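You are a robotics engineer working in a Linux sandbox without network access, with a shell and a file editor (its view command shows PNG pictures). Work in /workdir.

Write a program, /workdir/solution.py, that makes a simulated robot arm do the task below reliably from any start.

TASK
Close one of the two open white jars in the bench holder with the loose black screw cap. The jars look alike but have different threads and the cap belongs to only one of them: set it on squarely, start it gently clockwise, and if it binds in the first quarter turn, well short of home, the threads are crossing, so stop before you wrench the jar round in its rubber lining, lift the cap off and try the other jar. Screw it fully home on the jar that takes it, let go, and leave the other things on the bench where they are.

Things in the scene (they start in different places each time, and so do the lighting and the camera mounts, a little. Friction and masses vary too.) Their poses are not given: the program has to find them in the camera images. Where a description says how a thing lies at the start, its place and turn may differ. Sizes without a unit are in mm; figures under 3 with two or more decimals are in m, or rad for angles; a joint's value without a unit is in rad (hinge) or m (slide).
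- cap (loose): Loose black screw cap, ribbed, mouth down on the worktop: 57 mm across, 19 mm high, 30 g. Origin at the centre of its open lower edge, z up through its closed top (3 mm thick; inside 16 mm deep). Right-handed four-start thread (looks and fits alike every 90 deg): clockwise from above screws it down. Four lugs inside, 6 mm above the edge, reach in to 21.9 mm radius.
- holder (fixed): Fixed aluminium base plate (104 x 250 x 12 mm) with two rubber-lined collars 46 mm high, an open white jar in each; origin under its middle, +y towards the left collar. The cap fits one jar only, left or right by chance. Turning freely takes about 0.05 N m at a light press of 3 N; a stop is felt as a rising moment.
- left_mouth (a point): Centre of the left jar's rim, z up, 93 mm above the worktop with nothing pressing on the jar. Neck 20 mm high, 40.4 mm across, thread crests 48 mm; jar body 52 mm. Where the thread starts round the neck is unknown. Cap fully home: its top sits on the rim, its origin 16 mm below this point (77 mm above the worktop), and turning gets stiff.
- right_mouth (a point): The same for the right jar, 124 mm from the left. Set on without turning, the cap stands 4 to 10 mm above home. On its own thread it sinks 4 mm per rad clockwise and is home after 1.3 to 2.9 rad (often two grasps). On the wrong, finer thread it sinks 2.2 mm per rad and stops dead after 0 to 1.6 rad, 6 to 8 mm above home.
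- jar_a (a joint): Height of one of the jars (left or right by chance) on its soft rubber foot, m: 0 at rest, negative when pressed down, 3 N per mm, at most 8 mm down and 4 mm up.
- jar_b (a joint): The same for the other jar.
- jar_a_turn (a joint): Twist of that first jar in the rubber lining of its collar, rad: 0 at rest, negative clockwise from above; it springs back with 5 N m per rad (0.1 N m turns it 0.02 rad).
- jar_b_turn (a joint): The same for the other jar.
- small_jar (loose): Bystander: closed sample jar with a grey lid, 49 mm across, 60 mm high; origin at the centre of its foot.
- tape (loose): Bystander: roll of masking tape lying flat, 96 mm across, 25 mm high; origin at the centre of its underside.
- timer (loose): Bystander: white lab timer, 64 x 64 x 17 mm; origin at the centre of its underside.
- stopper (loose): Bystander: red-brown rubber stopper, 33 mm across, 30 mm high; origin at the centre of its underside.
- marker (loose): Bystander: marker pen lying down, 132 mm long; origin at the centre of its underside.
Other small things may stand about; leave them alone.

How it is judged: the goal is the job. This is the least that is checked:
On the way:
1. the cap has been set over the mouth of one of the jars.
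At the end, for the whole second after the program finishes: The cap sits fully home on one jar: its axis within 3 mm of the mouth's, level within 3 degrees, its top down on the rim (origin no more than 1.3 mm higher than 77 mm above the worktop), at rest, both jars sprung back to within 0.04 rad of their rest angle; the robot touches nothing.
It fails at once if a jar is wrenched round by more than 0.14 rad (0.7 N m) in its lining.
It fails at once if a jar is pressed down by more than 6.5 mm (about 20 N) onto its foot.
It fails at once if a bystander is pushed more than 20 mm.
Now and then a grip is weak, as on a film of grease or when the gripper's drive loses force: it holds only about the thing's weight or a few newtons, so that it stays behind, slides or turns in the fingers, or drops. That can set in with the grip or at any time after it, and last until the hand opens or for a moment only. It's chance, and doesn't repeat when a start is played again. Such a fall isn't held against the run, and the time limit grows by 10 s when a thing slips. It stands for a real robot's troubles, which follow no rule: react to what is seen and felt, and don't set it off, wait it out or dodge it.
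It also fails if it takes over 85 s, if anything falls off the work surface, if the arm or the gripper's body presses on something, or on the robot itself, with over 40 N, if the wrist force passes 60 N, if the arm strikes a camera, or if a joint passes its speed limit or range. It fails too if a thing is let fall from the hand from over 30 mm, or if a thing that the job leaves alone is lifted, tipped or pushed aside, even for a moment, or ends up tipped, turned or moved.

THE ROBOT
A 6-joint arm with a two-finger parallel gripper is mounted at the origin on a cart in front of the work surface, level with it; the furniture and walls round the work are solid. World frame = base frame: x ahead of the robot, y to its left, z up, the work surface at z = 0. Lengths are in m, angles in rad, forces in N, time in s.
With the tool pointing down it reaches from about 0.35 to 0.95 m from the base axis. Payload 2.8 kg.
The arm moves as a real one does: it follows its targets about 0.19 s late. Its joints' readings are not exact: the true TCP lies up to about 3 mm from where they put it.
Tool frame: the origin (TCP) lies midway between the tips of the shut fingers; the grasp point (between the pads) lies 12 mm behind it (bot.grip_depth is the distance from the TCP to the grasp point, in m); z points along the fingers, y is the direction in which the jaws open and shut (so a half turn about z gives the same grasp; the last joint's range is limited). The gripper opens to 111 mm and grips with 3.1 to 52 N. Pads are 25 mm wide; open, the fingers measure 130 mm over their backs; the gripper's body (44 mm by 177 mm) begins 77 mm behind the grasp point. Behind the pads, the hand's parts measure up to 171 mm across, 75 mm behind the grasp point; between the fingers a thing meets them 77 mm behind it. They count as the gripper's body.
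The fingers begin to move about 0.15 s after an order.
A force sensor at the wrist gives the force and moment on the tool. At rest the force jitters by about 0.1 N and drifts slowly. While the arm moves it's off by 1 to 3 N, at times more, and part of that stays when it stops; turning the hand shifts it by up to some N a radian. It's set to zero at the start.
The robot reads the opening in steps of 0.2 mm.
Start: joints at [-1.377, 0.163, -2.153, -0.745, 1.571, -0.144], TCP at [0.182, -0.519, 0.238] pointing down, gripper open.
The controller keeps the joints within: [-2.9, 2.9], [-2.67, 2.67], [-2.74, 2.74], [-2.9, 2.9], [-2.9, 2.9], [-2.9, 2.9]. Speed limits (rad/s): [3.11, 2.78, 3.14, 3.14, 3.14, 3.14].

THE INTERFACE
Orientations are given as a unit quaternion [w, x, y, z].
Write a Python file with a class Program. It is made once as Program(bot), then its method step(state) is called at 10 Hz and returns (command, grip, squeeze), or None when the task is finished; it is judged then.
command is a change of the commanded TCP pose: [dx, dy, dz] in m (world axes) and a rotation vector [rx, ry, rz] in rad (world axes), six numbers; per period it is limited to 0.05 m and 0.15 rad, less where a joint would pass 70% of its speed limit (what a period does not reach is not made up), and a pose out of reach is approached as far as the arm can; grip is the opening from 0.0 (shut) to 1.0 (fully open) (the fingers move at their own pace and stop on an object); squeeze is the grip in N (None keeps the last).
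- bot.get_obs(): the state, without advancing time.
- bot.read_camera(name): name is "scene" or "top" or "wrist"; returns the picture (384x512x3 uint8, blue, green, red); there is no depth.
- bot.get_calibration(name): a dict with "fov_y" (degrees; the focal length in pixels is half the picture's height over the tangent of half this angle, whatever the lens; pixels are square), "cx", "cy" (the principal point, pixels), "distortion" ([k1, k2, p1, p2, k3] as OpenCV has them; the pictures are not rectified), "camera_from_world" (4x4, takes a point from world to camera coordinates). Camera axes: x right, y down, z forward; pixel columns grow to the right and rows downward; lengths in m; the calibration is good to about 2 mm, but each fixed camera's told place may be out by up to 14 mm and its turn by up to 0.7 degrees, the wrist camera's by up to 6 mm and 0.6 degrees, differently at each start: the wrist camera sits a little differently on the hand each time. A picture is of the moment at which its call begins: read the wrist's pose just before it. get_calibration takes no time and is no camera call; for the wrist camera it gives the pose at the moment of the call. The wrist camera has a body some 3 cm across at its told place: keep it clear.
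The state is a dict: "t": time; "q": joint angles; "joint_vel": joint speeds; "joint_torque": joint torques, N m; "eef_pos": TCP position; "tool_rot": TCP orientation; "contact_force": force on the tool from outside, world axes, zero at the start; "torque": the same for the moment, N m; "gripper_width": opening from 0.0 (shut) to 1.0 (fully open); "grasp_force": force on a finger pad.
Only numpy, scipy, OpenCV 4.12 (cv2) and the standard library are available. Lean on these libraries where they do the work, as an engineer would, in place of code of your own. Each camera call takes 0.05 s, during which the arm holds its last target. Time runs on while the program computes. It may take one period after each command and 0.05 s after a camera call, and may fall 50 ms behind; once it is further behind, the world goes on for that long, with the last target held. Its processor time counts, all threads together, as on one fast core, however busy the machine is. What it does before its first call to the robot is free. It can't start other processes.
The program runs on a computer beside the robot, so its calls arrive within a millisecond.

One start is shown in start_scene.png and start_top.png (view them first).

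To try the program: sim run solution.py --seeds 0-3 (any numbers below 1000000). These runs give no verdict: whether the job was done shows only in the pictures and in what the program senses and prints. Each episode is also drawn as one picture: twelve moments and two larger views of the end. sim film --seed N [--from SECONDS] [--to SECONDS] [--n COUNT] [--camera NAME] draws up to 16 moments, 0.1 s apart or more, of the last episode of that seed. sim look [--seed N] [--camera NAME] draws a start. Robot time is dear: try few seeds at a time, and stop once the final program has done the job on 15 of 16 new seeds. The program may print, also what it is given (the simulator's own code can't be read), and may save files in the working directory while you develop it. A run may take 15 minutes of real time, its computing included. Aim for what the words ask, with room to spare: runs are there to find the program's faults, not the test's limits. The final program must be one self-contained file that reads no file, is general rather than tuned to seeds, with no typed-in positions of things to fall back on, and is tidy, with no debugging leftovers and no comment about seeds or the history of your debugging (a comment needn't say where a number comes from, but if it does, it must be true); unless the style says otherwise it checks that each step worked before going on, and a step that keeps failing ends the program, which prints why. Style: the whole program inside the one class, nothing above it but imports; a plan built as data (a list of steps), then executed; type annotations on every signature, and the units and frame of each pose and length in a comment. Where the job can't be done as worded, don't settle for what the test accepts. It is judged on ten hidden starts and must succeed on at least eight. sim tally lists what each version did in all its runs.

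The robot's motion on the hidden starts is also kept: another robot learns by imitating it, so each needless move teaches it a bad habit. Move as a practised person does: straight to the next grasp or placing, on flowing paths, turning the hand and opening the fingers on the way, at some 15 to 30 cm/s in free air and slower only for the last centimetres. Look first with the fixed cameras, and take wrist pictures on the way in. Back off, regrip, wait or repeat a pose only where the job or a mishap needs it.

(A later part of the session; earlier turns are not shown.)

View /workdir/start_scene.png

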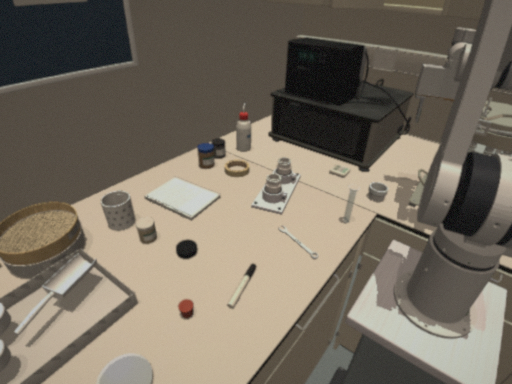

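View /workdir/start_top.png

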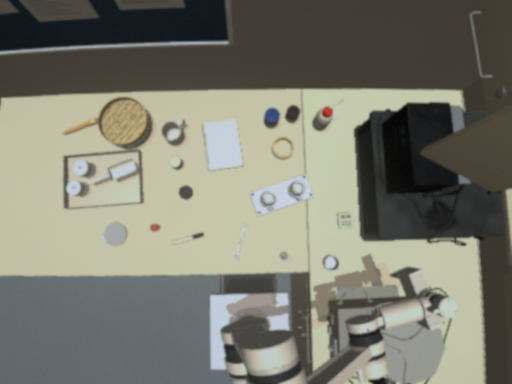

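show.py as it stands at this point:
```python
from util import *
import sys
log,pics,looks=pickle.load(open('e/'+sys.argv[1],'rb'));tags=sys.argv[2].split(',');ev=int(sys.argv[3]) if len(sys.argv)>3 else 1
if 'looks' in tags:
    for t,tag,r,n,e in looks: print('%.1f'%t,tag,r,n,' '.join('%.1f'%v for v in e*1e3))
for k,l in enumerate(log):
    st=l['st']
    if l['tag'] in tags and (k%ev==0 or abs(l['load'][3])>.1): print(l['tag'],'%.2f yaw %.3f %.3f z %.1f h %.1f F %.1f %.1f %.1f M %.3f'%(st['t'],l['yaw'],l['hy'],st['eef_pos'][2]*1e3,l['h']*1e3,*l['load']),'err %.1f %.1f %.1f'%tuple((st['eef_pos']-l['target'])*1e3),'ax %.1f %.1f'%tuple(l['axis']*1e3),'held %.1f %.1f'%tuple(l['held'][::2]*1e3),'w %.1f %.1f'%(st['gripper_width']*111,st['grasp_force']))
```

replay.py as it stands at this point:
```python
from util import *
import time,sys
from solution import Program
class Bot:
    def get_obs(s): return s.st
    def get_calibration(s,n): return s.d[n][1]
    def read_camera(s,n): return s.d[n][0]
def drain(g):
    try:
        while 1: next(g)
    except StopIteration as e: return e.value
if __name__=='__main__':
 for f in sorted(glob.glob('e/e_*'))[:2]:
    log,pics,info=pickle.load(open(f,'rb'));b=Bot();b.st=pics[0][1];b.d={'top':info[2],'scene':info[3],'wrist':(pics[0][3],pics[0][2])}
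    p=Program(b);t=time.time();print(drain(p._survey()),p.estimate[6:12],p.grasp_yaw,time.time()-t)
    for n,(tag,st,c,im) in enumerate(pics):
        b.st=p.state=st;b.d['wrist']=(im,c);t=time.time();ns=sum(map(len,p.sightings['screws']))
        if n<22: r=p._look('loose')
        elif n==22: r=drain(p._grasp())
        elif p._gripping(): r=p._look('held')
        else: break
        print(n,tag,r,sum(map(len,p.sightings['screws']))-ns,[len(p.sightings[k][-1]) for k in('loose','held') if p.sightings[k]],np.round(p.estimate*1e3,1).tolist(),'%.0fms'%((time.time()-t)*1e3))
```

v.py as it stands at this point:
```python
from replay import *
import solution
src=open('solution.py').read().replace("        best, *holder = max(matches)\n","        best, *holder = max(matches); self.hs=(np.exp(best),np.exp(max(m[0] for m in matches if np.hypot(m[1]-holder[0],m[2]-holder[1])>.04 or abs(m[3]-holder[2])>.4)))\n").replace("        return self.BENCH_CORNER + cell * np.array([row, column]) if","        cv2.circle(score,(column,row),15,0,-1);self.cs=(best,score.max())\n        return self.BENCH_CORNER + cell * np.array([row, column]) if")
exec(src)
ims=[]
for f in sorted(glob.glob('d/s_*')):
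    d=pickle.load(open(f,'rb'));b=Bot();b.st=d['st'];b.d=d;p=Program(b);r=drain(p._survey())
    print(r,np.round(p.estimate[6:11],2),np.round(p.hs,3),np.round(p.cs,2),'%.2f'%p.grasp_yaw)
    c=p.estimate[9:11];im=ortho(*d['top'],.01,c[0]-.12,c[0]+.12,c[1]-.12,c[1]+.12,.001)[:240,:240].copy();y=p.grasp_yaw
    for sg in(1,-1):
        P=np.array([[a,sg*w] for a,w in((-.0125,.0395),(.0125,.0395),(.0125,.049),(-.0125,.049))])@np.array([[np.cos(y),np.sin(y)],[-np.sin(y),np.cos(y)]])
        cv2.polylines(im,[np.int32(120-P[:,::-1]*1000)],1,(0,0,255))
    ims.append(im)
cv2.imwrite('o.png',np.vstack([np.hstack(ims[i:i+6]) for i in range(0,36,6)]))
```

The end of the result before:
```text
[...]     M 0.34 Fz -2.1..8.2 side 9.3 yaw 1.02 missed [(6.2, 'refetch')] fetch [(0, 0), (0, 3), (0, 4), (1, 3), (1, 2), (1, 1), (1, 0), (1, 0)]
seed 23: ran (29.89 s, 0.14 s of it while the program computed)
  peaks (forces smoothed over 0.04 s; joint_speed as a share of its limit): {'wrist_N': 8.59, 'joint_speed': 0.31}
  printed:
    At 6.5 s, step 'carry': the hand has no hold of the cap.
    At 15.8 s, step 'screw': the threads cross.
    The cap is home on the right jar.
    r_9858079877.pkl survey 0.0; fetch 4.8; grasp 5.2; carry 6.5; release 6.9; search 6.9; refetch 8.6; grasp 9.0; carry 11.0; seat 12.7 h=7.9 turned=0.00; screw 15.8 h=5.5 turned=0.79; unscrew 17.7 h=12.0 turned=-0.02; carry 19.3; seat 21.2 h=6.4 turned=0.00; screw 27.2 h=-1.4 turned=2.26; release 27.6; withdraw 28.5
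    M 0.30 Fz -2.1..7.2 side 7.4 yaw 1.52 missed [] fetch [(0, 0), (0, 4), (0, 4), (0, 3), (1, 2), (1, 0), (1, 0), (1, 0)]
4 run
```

```bash
cd /workdir; python3 show.py r_9903157521.pkl seat,screw,release,regrip | awk '($2>11.2&&$2<13.9)||($2>18.2&&$2<19.7)||($2>23.3&&$2<28.3)||($2>33.3&&$2<36.5)'; python3 show.py r_9903157521.pkl looks | awk 'NR%5==0'|cut -c1-150; cat > v.py <<'E'
from replay import *
log,pics,looks=pickle.load(open('e/r_9789466847.pkl','rb'));b=Bot();ims=[]
for n,tag,st,c,im in [p for p in pics if p[0]=='wrist'][5:9]:
    b.st=st;b.d={'wrist':(im,c)};p=Program(b);p.estimate=looks[7][4].copy();v=p._picture('wrist');g=p.estimate[p.LOOSE]
    sc,o=p._dark_spots(v,g,.045)[0];pts,_=p._outline(v,o,p.ALL_ROUND,.007);tr=p._trace_cap(v,o,p.ALL_ROUND,[0,1]);t3=p._trace_cap(v,o,p.ALL_ROUND,[0,1,2])
    print(st['t'],sc,o-g,len(pts),np.round(np.linalg.norm(pts[:,:2]-o[:2],axis=1)*1e3,1),tr and len(tr[1]),t3 and (t3[0],len(t3[1])))
E
python3 v.py
```

```text
seat 11.25 yaw 1.019 1.019 z 93.7 h 11.0 F -0.1 0.5 0.5 M -0.006 err -0.1 -0.4 3.5 ax 0.0 0.0 held 1.4 -5.9 w 58.1 10.8
seat 11.35 yaw 1.019 1.019 z 92.9 h 10.4 F -0.7 0.7 1.2 M 0.013 err 0.0 -0.4 3.7 ax 0.0 0.0 held 1.3 -5.9 w 58.1 10.8
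screw 11.50 yaw 1.007 1.019 z 91.5 h 9.6 F -0.8 0.6 2.9 M 0.011 err 0.2 -0.4 0.9 ax 0.0 0.0 held 1.3 -5.9 w 58.1 10.8
screw 11.60 yaw 0.983 1.018 z 90.8 h 9.3 F -0.9 0.9 4.0 M 0.000 err 0.4 -0.5 0.3 ax 0.0 0.0 held 1.3 -5.9 w 58.1 10.9
screw 11.70 yaw 0.948 1.011 z 90.6 h 9.3 F -0.9 -0.0 4.7 M 0.006 err 0.3 -0.5 0.2 ax 0.0 0.0 held 1.3 -5.9 w 58.1 10.9
screw 11.80 yaw 0.913 0.994 z 90.7 h 8.8 F -0.1 -0.0 4.3 M -0.005 err 0.3 -0.6 0.3 ax 0.0 0.0 held 1.1 -6.3 w 58.1 10.9
screw 11.95 yaw 0.878 0.959 z 90.6 h 8.9 F -1.4 0.1 4.6 M 0.025 err 0.3 -0.6 0.3 ax 0.0 0.0 held 1.1 -6.3 w 58.1 10.8
screw 12.05 yaw 0.843 0.932 z 90.3 h 8.6 F -0.9 0.2 4.6 M 0.019 err -0.2 -0.6 0.1 ax 0.0 0.0 held 1.1 -6.3 w 58.1 10.9
screw 12.15 yaw 0.808 0.901 z 90.2 h 8.4 F 0.2 0.3 4.5 M 0.035 err -0.4 -0.6 -0.0 ax 0.0 0.0 held 1.1 -6.3 w 58.1 10.9
screw 12.25 yaw 0.773 0.867 z 90.1 h 8.0 F -1.2 0.7 3.6 M 0.024 err -0.5 -0.7 0.0 ax 0.0 0.0 held 1.2 -6.3 w 58.1 10.8
screw 12.40 yaw 0.738 0.821 z 90.1 h 8.2 F -1.3 0.9 4.3 M 0.018 err -0.5 -0.7 0.1 ax 0.0 0.0 held 1.2 -6.3 w 58.1 10.8
screw 12.50 yaw 0.703 0.793 z 90.1 h 8.1 F -1.3 0.5 4.1 M 0.024 err -0.5 -0.5 0.2 ax 0.0 0.0 held 1.2 -6.3 w 58.1 10.8
screw 12.60 yaw 0.668 0.761 z 90.1 h 7.9 F -0.4 0.0 3.3 M 0.008 err -0.5 -0.1 0.3 ax 0.0 0.0 held 1.2 -6.3 w 58.1 10.9
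screw 12.70 yaw 0.633 0.728 z 90.1 h 8.1 F -0.7 0.1 2.7 M -0.010 err -0.4 0.1 0.5 ax 0.0 0.0 held 1.4 -5.9 w 58.1 10.8
screw 12.85 yaw 0.598 0.683 z 90.0 h 8.0 F -1.3 -0.0 2.7 M 0.018 err -0.4 0.3 0.6 ax 0.0 0.0 held 1.4 -5.9 w 58.1 10.8
screw 12.95 yaw 0.563 0.654 z 90.1 h 8.2 F -0.6 -1.1 3.0 M 0.055 err -0.3 0.5 0.8 ax 0.0 0.0 held 1.4 -5.9 w 58.1 10.9
screw 13.05 yaw 0.528 0.623 z 90.1 h 7.7 F -2.2 0.8 1.7 M 0.047 err -0.4 0.7 0.9 ax -0.0 0.0 held 1.4 -5.9 w 58.1 10.8
screw 13.15 yaw 0.493 0.589 z 90.1 h 7.7 F -1.5 1.2 1.7 M 0.130 err -0.4 0.8 1.2 ax -0.0 0.0 held 1.3 -6.0 w 58.1 10.9
screw 13.30 yaw 0.458 0.544 z 90.1 h 8.1 F 0.0 4.5 3.0 M 0.093 err -0.4 0.8 1.3 ax -0.0 0.2 held 1.3 -6.0 w 58.1 10.9
screw 13.40 yaw 0.423 0.516 z 90.3 h 8.0 F -0.4 5.9 2.2 M 0.145 err -0.1 0.7 1.7 ax -0.0 0.4 held 1.3 -6.0 w 58.1 10.9
screw 13.50 yaw 0.388 0.484 z 89.9 h 7.6 F 0.4 6.8 2.3 M 0.166 err -0.1 0.5 1.4 ax -0.0 0.7 held 1.3 -6.0 w 58.1 10.9
screw 13.60 yaw 0.471 0.451 z 89.6 h 7.3 F 0.8 7.9 2.2 M 0.246 err -0.2 0.4 1.1 ax 0.0 1.0 held 1.3 -6.0 w 58.1 11.0
screw 13.70 yaw 0.471 0.424 z 89.5 h 7.6 F 1.0 9.1 3.2 M 0.232 err -0.2 0.7 1.1 ax 0.0 1.0 held 1.3 -6.0 w 58.1 11.0
screw 18.35 yaw 1.089 1.101 z 92.1 h 10.2 F -0.4 0.5 4.3 M 0.001 err -0.1 0.2 0.8 ax 0.0 0.0 held 1.8 -6.2 w 58.1 10.9
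screw 18.45 yaw 1.065 1.101 z 91.4 h 10.2 F -0.8 0.1 6.2 M 0.009 err 0.0 0.1 0.2 ax 0.0 0.0 held 1.8 -6.2 w 58.1 10.9
screw 18.55 yaw 1.030 1.097 z 91.1 h 10.0 F -0.5 0.1 6.1 M 0.011 err 0.0 0.1 -0.1 ax 0.0 0.0 held 1.8 -6.2 w 58.1 10.9
screw 18.65 yaw 0.995 1.081 z 91.1 h 9.2 F -1.0 -0.0 5.4 M 0.021 err 0.1 0.1 -0.0 ax 0.0 0.0 held 1.9 -6.8 w 58.1 10.9
screw 18.80 yaw 0.960 1.046 z 91.1 h 9.4 F -0.8 0.7 6.0 M 0.015 err 0.1 0.1 -0.0 ax 0.0 0.0 held 1.9 -6.8 w 58.1 10.9
screw 18.90 yaw 0.925 1.020 z 91.1 h 9.1 F -1.2 0.0 5.1 M 0.017 err 0.2 -0.0 -0.0 ax 0.0 0.0 held 1.9 -6.8 w 58.1 10.9
screw 19.00 yaw 0.890 0.988 z 91.1 h 9.5 F -3.1 -0.2 6.4 M 0.055 err 0.3 -0.0 -0.0 ax -0.1 -0.0 held 1.9 -6.8 w 58.1 10.9
screw 19.10 yaw 0.855 0.955 z 91.1 h 9.5 F -3.3 -1.0 6.2 M 0.096 err 0.4 -0.0 -0.0 ax -0.1 -0.0 held 1.9 -6.7 w 58.1 10.9
screw 19.25 yaw 0.820 0.910 z 91.1 h 9.4 F -5.5 -0.0 5.9 M 0.181 err 0.6 -0.1 -0.1 ax -0.4 -0.0 held 1.9 -6.7 w 58.1 10.8
screw 19.35 yaw 0.785 0.882 z 90.7 h 9.2 F -4.4 0.2 6.6 M 0.197 err 0.2 0.1 -0.5 ax -0.5 -0.0 held 1.9 -6.7 w 58.1 10.9
screw 19.45 yaw 0.870 0.850 z 90.4 h 9.1 F -5.1 1.0 7.2 M 0.245 err -0.1 0.3 -0.7 ax -0.7 0.0 held 1.9 -6.7 w 58.1 10.9
screw 19.55 yaw 0.870 0.823 z 90.2 h 8.9 F -3.8 0.9 7.1 M 0.255 err -0.4 0.3 -0.9 ax -0.7 0.0 held 1.9 -6.7 w 58.1 10.9
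seat 23.40 yaw 1.640 1.639 z 94.8 h 10.5 F -0.8 0.2 1.0 M 0.024 err -0.1 -0.6 3.7 ax 0.0 0.0 held 2.1 -7.7 w 58.1 10.8
seat 23.55 yaw 1.640 1.638 z 93.3 h 9.1 F -1.4 -0.3 1.6 M 0.026 err -0.1 -0.5 3.3 ax 0.0 0.0 held 2.1 -7.7 w 58.1 10.8
screw 23.65 yaw 1.628 1.639 z 92.6 h 8.9 F -2.7 -0.3 2.9 M 0.044 err 0.2 0.2 1.1 ax -0.0 -0.0 held 2.1 -7.7 w 58.1 10.8
screw 23.75 yaw 1.604 1.639 z 91.8 h 8.6 F -2.6 -1.2 4.3 M 0.039 err 0.5 0.6 0.4 ax -0.1 -0.0 held 2.1 -7.7 w 58.1 10.8
screw 23.85 yaw 1.569 1.632 z 91.5 h 8.5 F -2.9 -0.5 4.9 M 0.054 err 0.6 0.8 0.2 ax -0.1 -0.0 held 2.1 -7.7 w 58.1 10.8
release 23.95 yaw 1.569 1.616 z 91.6 h 8.0 F -2.1 -1.7 4.9 M 0.055 err 0.6 0.7 0.2 ax -0.1 -0.0 held 1.9 -8.2 w 58.1 10.8
release 24.10 yaw 1.569 1.584 z 91.1 h 7.7 F -1.3 -1.1 5.3 M 0.021 err -0.0 0.9 -0.2 ax -0.1 -0.0 held 1.9 -8.2 w 58.1 10.9
release 24.20 yaw 1.569 1.575 z 91.0 h 6.0 F -0.2 -0.3 0.7 M 0.006 err -0.2 1.0 -0.4 ax -0.1 -0.0 held 1.9 -8.2 w 60.8 0.0
regrip 24.30 yaw 1.552 1.571 z 90.8 h 5.7 F 0.1 0.3 0.3 M 0.006 err -0.4 1.1 -0.5 ax -0.1 -0.0 held 1.9 -8.2 w 71.4 0.0
regrip 24.40 yaw 1.506 1.569 z 90.8 h 5.7 F 0.1 -0.2 0.5 M 0.015 err -0.5 0.9 -0.3 ax -0.1 -0.0 held 1.9 -8.2 w 78.0 0.0
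regrip 24.50 yaw 1.436 1.558 z 90.8 h 5.7 F -0.1 0.4 0.3 M 0.015 err -0.5 0.8 0.0 ax -0.1 -0.0 held 1.9 -8.2 w 78.9 0.0
regrip 24.60 yaw 1.348 1.528 z 90.8 h 5.7 F -0.5 1.0 0.4 M -0.004 err -0.5 0.6 0.4 ax -0.1 -0.0 held 1.9 -8.2 w 78.9 0.0
regrip 24.70 yaw 1.248 1.477 z 90.8 h 5.8 F -0.5 0.5 0.6 M 0.009 err -0.6 0.3 0.8 ax -0.1 -0.0 held 1.9 -8.2 w 78.9 0.0
regrip 24.80 yaw 1.143 1.405 z 90.8 h 5.6 F 0.4 0.0 -0.0 M -0.006 err -0.6 0.1 1.3 ax -0.1 -0.0 held 1.9 -8.2 w 78.9 0.0
regrip 24.90 yaw 1.037 1.317 z 90.8 h 5.9 F 0.2 0.7 0.8 M 0.013 err -0.7 -0.3 1.7 ax -0.1 -0.0 held 1.9 -8.2 w 78.9 0.0
regrip 25.00 yaw 0.938 1.219 z 91.3 h 6.7 F -0.1 -0.3 1.9 M 0.035 err -0.2 -0.6 2.6 ax -0.1 -0.0 held 1.9 -8.2 w 78.9 0.0
regrip 25.10 yaw 0.850 1.117 z 91.6 h 6.4 F -0.4 0.8 0.2 M 0.013 err 0.1 -0.9 3.3 ax -0.1 -0.0 held 1.9 -8.2 w 78.9 0.0
regrip 25.20 yaw 0.780 1.016 z 91.9 h 6.5 F 0.1 0.4 -0.5 M 0.027 err 0.4 -1.0 3.9 ax -0.1 -0.0 held 1.9 -8.2 w 78.9 0.0
regrip 25.30 yaw 0.734 0.923 z 92.2 h 7.1 F -0.1 -1.2 0.3 M 0.000 err 0.8 -0.5 4.4 ax -0.1 -0.0 held 1.9 -8.2 w 78.9 0.0
regrip 25.40 yaw 0.717 0.843 z 91.8 h 6.8 F 0.3 1.3 0.7 M 0.011 err 0.8 -0.3 4.1 ax -0.1 -0.0 held 1.9 -8.2 w 78.9 0.0
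regrip 25.50 yaw 0.717 0.781 z 91.3 h 6.1 F 0.0 0.0 0.0 M 0.000 err 0.9 -0.1 3.6 ax -0.1 -0.0 held 1.9 -8.2 w 78.9 0.0
regrip 25.60 yaw 0.717 0.744 z 91.1 h 5.9 F 0.0 0.0 0.0 M 0.000 err 0.9 -0.0 3.4 ax -0.1 -0.0 held 1.9 -8.2 w 78.9 0.0
regrip 25.70 yaw 0.717 0.727 z 90.5 h 5.3 F 0.0 0.0 0.0 M 0.000 err 0.4 0.2 2.8 ax -0.1 -0.0 held 1.9 -8.2 w 76.3 0.0
regrip 25.80 yaw 0.717 0.720 z 89.4 h 4.2 F 0.0 0.0 0.0 M 0.000 err 0.0 0.5 1.7 ax -0.1 -0.0 held 1.9 -8.2 w 65.7 0.0
screw 25.90 yaw 0.705 0.718 z 88.7 h 5.4 F 0.2 -0.2 0.8 M 0.006 err 0.2 0.9 1.1 ax -0.1 -0.0 held 0.5 -6.6 w 57.0 11.0
screw 26.05 yaw 0.681 0.716 z 88.5 h 5.3 F -0.3 -0.3 1.0 M 0.001 err 0.2 0.9 1.0 ax -0.1 -0.0 held 0.5 -6.6 w 57.0 11.0
screw 26.15 yaw 0.646 0.710 z 88.5 h 5.4 F -0.2 0.1 1.6 M 0.013 err 0.3 1.0 1.2 ax -0.1 -0.0 held 0.5 -6.6 w 57.0 11.0
screw 26.25 yaw 0.611 0.694 z 88.5 h 5.4 F -0.2 -0.8 1.6 M -0.004 err 0.5 0.9 1.5 ax -0.1 -0.0 held 0.5 -6.6 w 57.0 11.0
screw 26.40 yaw 0.576 0.660 z 88.3 h 5.0 F -0.8 -0.7 1.1 M 0.041 err 0.5 0.9 1.4 ax -0.1 -0.0 held 0.5 -6.6 w 57.0 11.0
screw 26.50 yaw 0.541 0.633 z 88.1 h 4.9 F -0.2 -0.5 1.0 M 0.025 err 0.5 0.9 1.5 ax -0.1 -0.0 held 0.5 -6.6 w 57.0 11.0
screw 26.60 yaw 0.506 0.602 z 87.7 h 5.0 F 0.0 -0.6 2.6 M 0.043 err 0.0 1.0 1.3 ax -0.1 -0.0 held 0.5 -6.6 w 57.0 11.0
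screw 26.70 yaw 0.471 0.569 z 87.5 h 4.9 F 0.5 -0.5 2.8 M 0.030 err 0.1 1.1 1.2 ax -0.1 -0.0 held 0.6 -6.6 w 57.0 11.0
screw 26.85 yaw 0.436 0.524 z 87.3 h 4.8 F 0.0 -0.2 3.4 M 0.028 err 0.1 1.0 1.1 ax -0.1 -0.0 held 0.6 -6.6 w 57.0 11.0
screw 26.95 yaw 0.401 0.496 z 87.1 h 4.6 F -1.1 -0.1 3.2 M 0.036 err 0.1 1.1 1.1 ax -0.1 -0.0 held 0.6 -6.6 w 57.0 11.0
screw 27.05 yaw 0.366 0.464 z 87.1 h 4.4 F -0.9 -0.2 2.8 M 0.036 err 0.1 1.0 1.2 ax -0.1 -0.0 held 0.6 -6.6 w 57.0 11.0
screw 27.15 yaw 0.331 0.430 z 86.9 h 4.5 F -0.2 0.2 3.4 M 0.027 err 0.2 1.1 1.2 ax -0.1 -0.0 held 0.6 -6.6 w 57.0 11.0
screw 27.30 yaw 0.296 0.386 z 86.8 h 4.4 F 0.1 -0.1 3.5 M 0.021 err 0.3 1.0 1.2 ax -0.1 -0.0 held 0.6 -6.6 w 57.0 11.0
screw 27.40 yaw 0.261 0.357 z 86.7 h 4.5 F -0.4 -0.7 4.0 M 0.010 err 0.3 1.0 1.2 ax -0.1 -0.0 held 0.6 -6.6 w 57.0 11.0
screw 27.50 yaw 0.226 0.325 z 86.7 h 4.4 F -0.1 -0.5 4.1 M 0.018 err 0.4 0.9 1.2 ax -0.1 -0.0 held 0.6 -6.6 w 57.0 11.0
screw 27.60 yaw 0.191 0.292 z 86.6 h 4.2 F -0.5 -0.4 3.9 M 0.033 err 0.4 1.0 1.2 ax -0.1 -0.0 held 0.6 -6.7 w 57.0 11.0
screw 27.75 yaw 0.156 0.246 z 86.5 h 3.9 F 0.4 0.1 3.3 M 0.037 err 0.2 0.4 1.2 ax -0.1 -0.0 held 0.6 -6.7 w 57.0 11.0
screw 27.85 yaw 0.121 0.216 z 86.2 h 3.9 F 1.5 2.4 4.3 M 0.075 err -0.3 -0.5 1.0 ax -0.1 0.0 held 0.6 -6.7 w 57.0 11.0
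screw 27.95 yaw 0.086 0.183 z 86.2 h 3.8 F 3.1 2.9 3.9 M 0.149 err -0.3 -1.2 1.2 ax -0.0 0.1 held 0.6 -6.7 w 57.0 11.0
screw 28.05 yaw 0.169 0.149 z 86.1 h 3.9 F 2.4 4.1 4.3 M 0.216 err -0.5 -1.3 1.1 ax 0.1 0.2 held 0.6 -6.7 w 57.0 11.0
screw 28.15 yaw 0.169 0.122 z 86.1 h 4.1 F 3.0 3.6 5.0 M 0.290 err -0.4 -1.3 1.0 ax 0.1 0.2 held 0.6 -6.7 w 57.0 11.0
seat 33.35 yaw 1.299 1.299 z 91.6 h 8.1 F 0.2 0.3 0.0 M -0.011 err -0.0 -0.0 3.5 ax 0.0 0.0 held 0.3 -6.6 w 57.0 11.0
seat 33.45 yaw 1.299 1.299 z 90.8 h 7.7 F -0.1 0.5 1.0 M -0.001 err 0.1 0.0 3.7 ax 0.0 0.0 held 0.4 -6.4 w 57.0 11.0
screw 33.60 yaw 1.287 1.299 z 89.5 h 7.6 F -0.9 0.5 4.5 M -0.010 err 0.4 0.0 1.0 ax 0.0 0.0 held 0.4 -6.4 w 57.0 11.0
screw 33.70 yaw 1.263 1.299 z 88.9 h 7.6 F -1.5 0.5 6.6 M 0.012 err 0.4 0.0 0.3 ax 0.0 0.0 held 0.4 -6.4 w 57.0 11.0
screw 33.80 yaw 1.228 1.292 z 88.7 h 7.6 F -1.1 0.6 7.1 M -0.002 err 0.3 0.0 0.2 ax 0.0 0.0 held 0.4 -6.4 w 57.0 11.0
screw 33.90 yaw 1.193 1.276 z 88.7 h 7.6 F 0.0 0.4 6.5 M 0.005 err 0.4 -0.0 0.2 ax 0.0 0.0 held 0.4 -6.3 w 57.0 11.0
screw 34.05 yaw 1.158 1.241 z 88.7 h 7.5 F 0.5 0.6 6.2 M 0.001 err 0.4 -0.0 0.2 ax 0.0 0.0 held 0.4 -6.3 w 57.0 11.0
screw 34.15 yaw 1.123 1.215 z 88.7 h 7.3 F -0.2 0.5 5.9 M -0.008 err 0.4 -0.0 0.1 ax 0.0 0.0 held 0.4 -6.3 w 57.0 11.0
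screw 34.25 yaw 1.088 1.184 z 88.7 h 7.1 F -0.0 0.3 5.2 M -0.007 err 0.5 -0.0 0.2 ax 0.0 0.0 held 0.4 -6.3 w 57.0 11.0
screw 34.35 yaw 1.053 1.150 z 88.4 h 6.6 F 0.7 -0.3 4.9 M -0.008 err -0.0 -0.1 -0.0 ax 0.0 0.0 held 0.2 -6.4 w 57.0 11.0
screw 34.50 yaw 1.018 1.105 z 88.2 h 6.7 F 0.4 0.7 5.8 M -0.000 err -0.4 -0.1 -0.3 ax 0.0 0.0 held 0.2 -6.4 w 57.0 11.0
screw 34.60 yaw 0.983 1.076 z 88.2 h 6.6 F 0.6 1.0 5.7 M -0.004 err -0.4 -0.1 -0.2 ax 0.0 0.0 held 0.2 -6.4 w 57.0 11.0
screw 34.70 yaw 0.948 1.044 z 88.1 h 6.4 F 0.3 -0.2 5.1 M -0.000 err -0.5 -0.1 -0.2 ax 0.0 0.0 held 0.2 -6.4 w 57.0 11.0
screw 34.80 yaw 0.913 1.010 z 88.1 h 6.1 F 0.2 0.1 4.4 M -0.001 err -0.5 -0.1 -0.2 ax 0.0 0.0 held 0.2 -6.4 w 57.0 11.0
screw 34.95 yaw 0.878 0.964 z 88.1 h 6.1 F 0.2 0.5 4.2 M -0.018 err -0.4 -0.2 -0.1 ax 0.0 0.0 held 0.2 -6.4 w 57.0 11.0
screw 35.05 yaw 0.843 0.935 z 88.1 h 6.1 F 0.2 0.1 4.3 M 0.004 err -0.4 -0.2 -0.0 ax 0.0 0.0 held 0.2 -6.4 w 57.0 11.0
screw 35.15 yaw 0.808 0.903 z 88.1 h 6.1 F -0.2 -0.4 4.4 M -0.003 err -0.5 -0.1 0.1 ax 0.0 0.0 held 0.2 -6.4 w 57.0 11.0
screw 35.25 yaw 0.773 0.869 z 88.1 h 5.8 F 0.3 0.0 3.3 M 0.011 err -0.4 -0.1 0.2 ax 0.0 0.0 held 0.3 -6.3 w 57.0 11.0
screw 35.40 yaw 0.738 0.824 z 88.1 h 5.6 F 0.4 0.2 2.6 M 0.003 err -0.4 -0.0 0.3 ax 0.0 0.0 held 0.3 -6.3 w 57.0 11.0
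screw 35.50 yaw 0.703 0.796 z 88.1 h 5.7 F 0.1 -0.1 2.7 M -0.008 err -0.5 0.5 0.5 ax 0.0 0.0 held 0.3 -6.3 w 57.0 11.0
screw 35.60 yaw 0.668 0.764 z 88.1 h 5.6 F -0.4 0.7 2.8 M -0.016 err -0.5 0.7 0.6 ax 0.0 0.0 held 0.3 -6.3 w 57.0 11.0
screw 35.70 yaw 0.633 0.730 z 88.1 h 5.1 F 0.2 0.8 1.9 M 0.006 err -0.5 0.6 0.8 ax 0.0 0.0 held 0.1 -6.6 w 57.0 11.0
screw 35.85 yaw 0.598 0.685 z 88.1 h 4.6 F -0.1 0.1 0.5 M -0.006 err -0.6 0.6 1.0 ax 0.0 0.0 held 0.1 -6.6 w 57.0 11.0
screw 35.95 yaw 0.563 0.656 z 88.3 h 4.9 F -0.4 0.6 0.8 M -0.008 err -0.2 0.5 1.5 ax 0.0 0.0 held 0.1 -6.6 w 57.0 11.0
screw 36.05 yaw 0.528 0.624 z 87.7 h 4.8 F 0.3 -0.1 2.0 M -0.017 err -0.4 0.5 1.1 ax 0.0 0.0 held 0.1 -6.6 w 57.0 11.0
screw 36.15 yaw 0.493 0.590 z 87.3 h 4.7 F 0.5 0.2 2.9 M 0.001 err -0.4 0.6 0.9 ax 0.0 0.0 held 0.2 -6.6 w 57.0 11.0
screw 36.30 yaw 0.458 0.545 z 87.0 h 4.5 F 0.1 -0.1 3.2 M -0.011 err -0.4 0.6 0.7 ax 0.0 0.0 held 0.2 -6.6 w 57.0 11.0
screw 36.40 yaw 0.423 0.517 z 86.8 h 4.2 F -0.7 0.3 3.2 M -0.006 err -0.4 0.6 0.6 ax 0.0 0.0 held 0.2 -6.6 w 57.0 11.0
3.3 fetch True 2 -1.1 1.5 -0.5 -2.1 -6.8 -0.2 575.2 -33.8 404.2 490.3 221.1 -0.0 0.0 0.0 0.0 0.0 0.0 0.0 4.3
5.6 carry True 0 -0.2 -0.0 1.4 -1.6 -8.0 1.1 576.8 -33.3 406.5 491.2 222.3 -0.0 0.3 -0.0 -6.2 0.2 0.0 -6.5 0.7
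7.3 refetch True 0 0.4 0.2 1.1 -4.6 -6.7 2.5 576.5 -33.8 405.6 551.4 117.1 5.9 0.5 -0.0 -6.2 0.3 0.0 -6.5 0.0
9.7 carry True 3 0.7 -0.0 0.9 -3.8 -9.1 0.7 576.7 -32.9 407.0 551.3 117.7 5.5 1.1 0.0 -6.2 0.9 -0.1 -5.4 0.3
11.3 seat True 3 1.3 -0.3 0.6 -4.5 -11.2 0.3 576.7 -32.4 407.3 551.3 118.1 5.2 1.6 0.1 -6.2 1.3 -0.1 -5.9 0.6
13.8 screw True 1 1.1 -0.3 0.6 -3.4 -10.4 0.4 577.0 -32.4 407.4 551.6 118.1 5.2 1.7 0.0 -6.2 1.4 -0.1 -6.1 0.2
15.8 carry True 3 1.0 -0.4 0.7 -2.8 -10.4 0.5 577.0 -32.4 407.3 551.6 118.1 5.3 1.6 0.0 -6.2 1.1 -0.2 -6.1 0.3
17.5 seat True 1 1.5 -0.2 0.4 -4.0 -9.7 0.4 577.2 -32.3 407.1 551.8 118.3 5.1 2.0 -0.0 -6.2 1.6 -0.1 -6.1 0.1
19.6 screw True 1 2.5 0.1 -0.2 -7.5 -8.2 0.3 577.4 -32.3 406.7 551.8 118.4 4.5 2.6 0.0 -6.3 1.8 -0.1 -7.1 -0.3
21.5 carry True 1 2.8 0.4 -0.5 -8.6 -6.9 0.9 577.6 -32.4 405.9 552.0 118.5 4.3 2.9 0.0 -6.3 2.1 -0.2 -7.4 -0.8
23.1 seat True 1 2.7 0.4 -0.6 -8.2 -5.6 2.2 577.9 -32.6 404.7 552.3 118.3 4.2 2.9 -0.1 -6.3 2.2 -0.3 -7.5 -1.1
27.1 screw True 1 3.3 0.3 -1.0 -10.9 -5.6 2.4 577.9 -32.8 404.0 552.2 118.2 3.8 3.1 -0.1 -6.4 0.6 -0.1 -6.6 -1.1
29.5 unscrew True 1 3.4 0.3 -1.2 -12.6 -5.2 1.8 577.9 -33.1 404.7 552.2 118.0 3.7 3.0 -0.1 -6.4 0.5 -0.0 -7.1 -1.0
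31.4 carry True 3 3.2 0.4 -1.1 -11.7 -5.1 2.1 577.9 -33.1 404.5 552.2 118.0 3.7 2.9 -0.1 -6.4 0.5 -0.1 -6.6 -1.2
33.1 seat True 2 3.1 0.2 -1.1 -11.8 -6.4 1.4 577.7 -33.1 405.0 552.0 117.9 3.7 2.8 -0.1 -6.4 0.3 -0.0 -6.6 -1.0
35.2 screw True 2 2.8 -0.1 -0.9 -11.0 -7.6 1.1 577.5 -33.0 405.3 551.9 117.9 3.9 2.6 -0.1 -6.3 0.3 -0.1 -6.3 -0.9
37.5 screw True 1 2.8 -0.1 -0.9 -11.0 -7.8 1.0 577.5 -33.0 405.4 551.9 117.8 3.9 2.5 -0.1 -6.3 0.1 -0.0 -6.6 -0.8
39.8 screw True 0 2.8 -0.2 -0.8 -11.0 -8.1 0.8 577.4 -33.0 405.6 551.8 117.8 3.9 2.5 -0.1 -6.3 0.0 -0.0 -6.6 -0.8
3.725 0.9788459539413452 [0.    0.002 0.   ] 36 [27.6 27.6 27.4 27.2 27.  26.6 26.2 26.2 26.2 26.2 26.2 26.4 26.8 27.1 26.8 27.4 27.7 27.9 27.7 27.3 26.7 26.2 26.3 26.  25.1 24.8 24.4 24.4 24.6 24.8 24.6
 25.1 25.7 25.7 26.5 27.5] None None
4.075 0.9670584797859192 [0. 0. 0.] 36 [27.8 28.  27.8 27.9 28.2 28.3 28.2 28.1 28.2 28.2 28.  28.1 28.4 28.9 28.8 28.7 28.6 27.9 27.5 27.3 26.6 26.1 25.8 25.5 25.3 25.  25.4 25.3 24.9 25.1 25.4
 25.9 26.3 26.7 27.  28. ] None (array([ 0.5373,  0.3276, -0.0065]), 34)
4.325 0.928816556930542 [0. 0. 0.] 36 [28.1 28.2 27.9 28.  28.3 28.2 28.1 28.1 27.9 27.9 27.8 27.8 28.  28.4 28.2 28.  28.  27.4 27.2 27.3 27.1 27.1 26.8 26.9 26.9 27.  27.  27.  27.5 27.4 27.7
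 27.6 28.1 28.3 28.5 28.5] 36 (array([ 0.5386,  0.3276, -0.0011]), 36)
4.375 0.922075092792511 [0. 0. 0.] 36 [27.9 27.9 27.8 27.9 28.2 28.1 28.1 28.1 28.  27.9 27.9 27.9 27.9 28.3 28.3 28.2 28.  27.5 27.4 27.5 27.3 27.2 27.  27.  26.8 26.8 26.8 27.1 27.4 27.3 27.6
 27.5 28.  28.1 28.5 28.3] 36 (array([ 0.5385,  0.3276, -0.0012]), 36)
```

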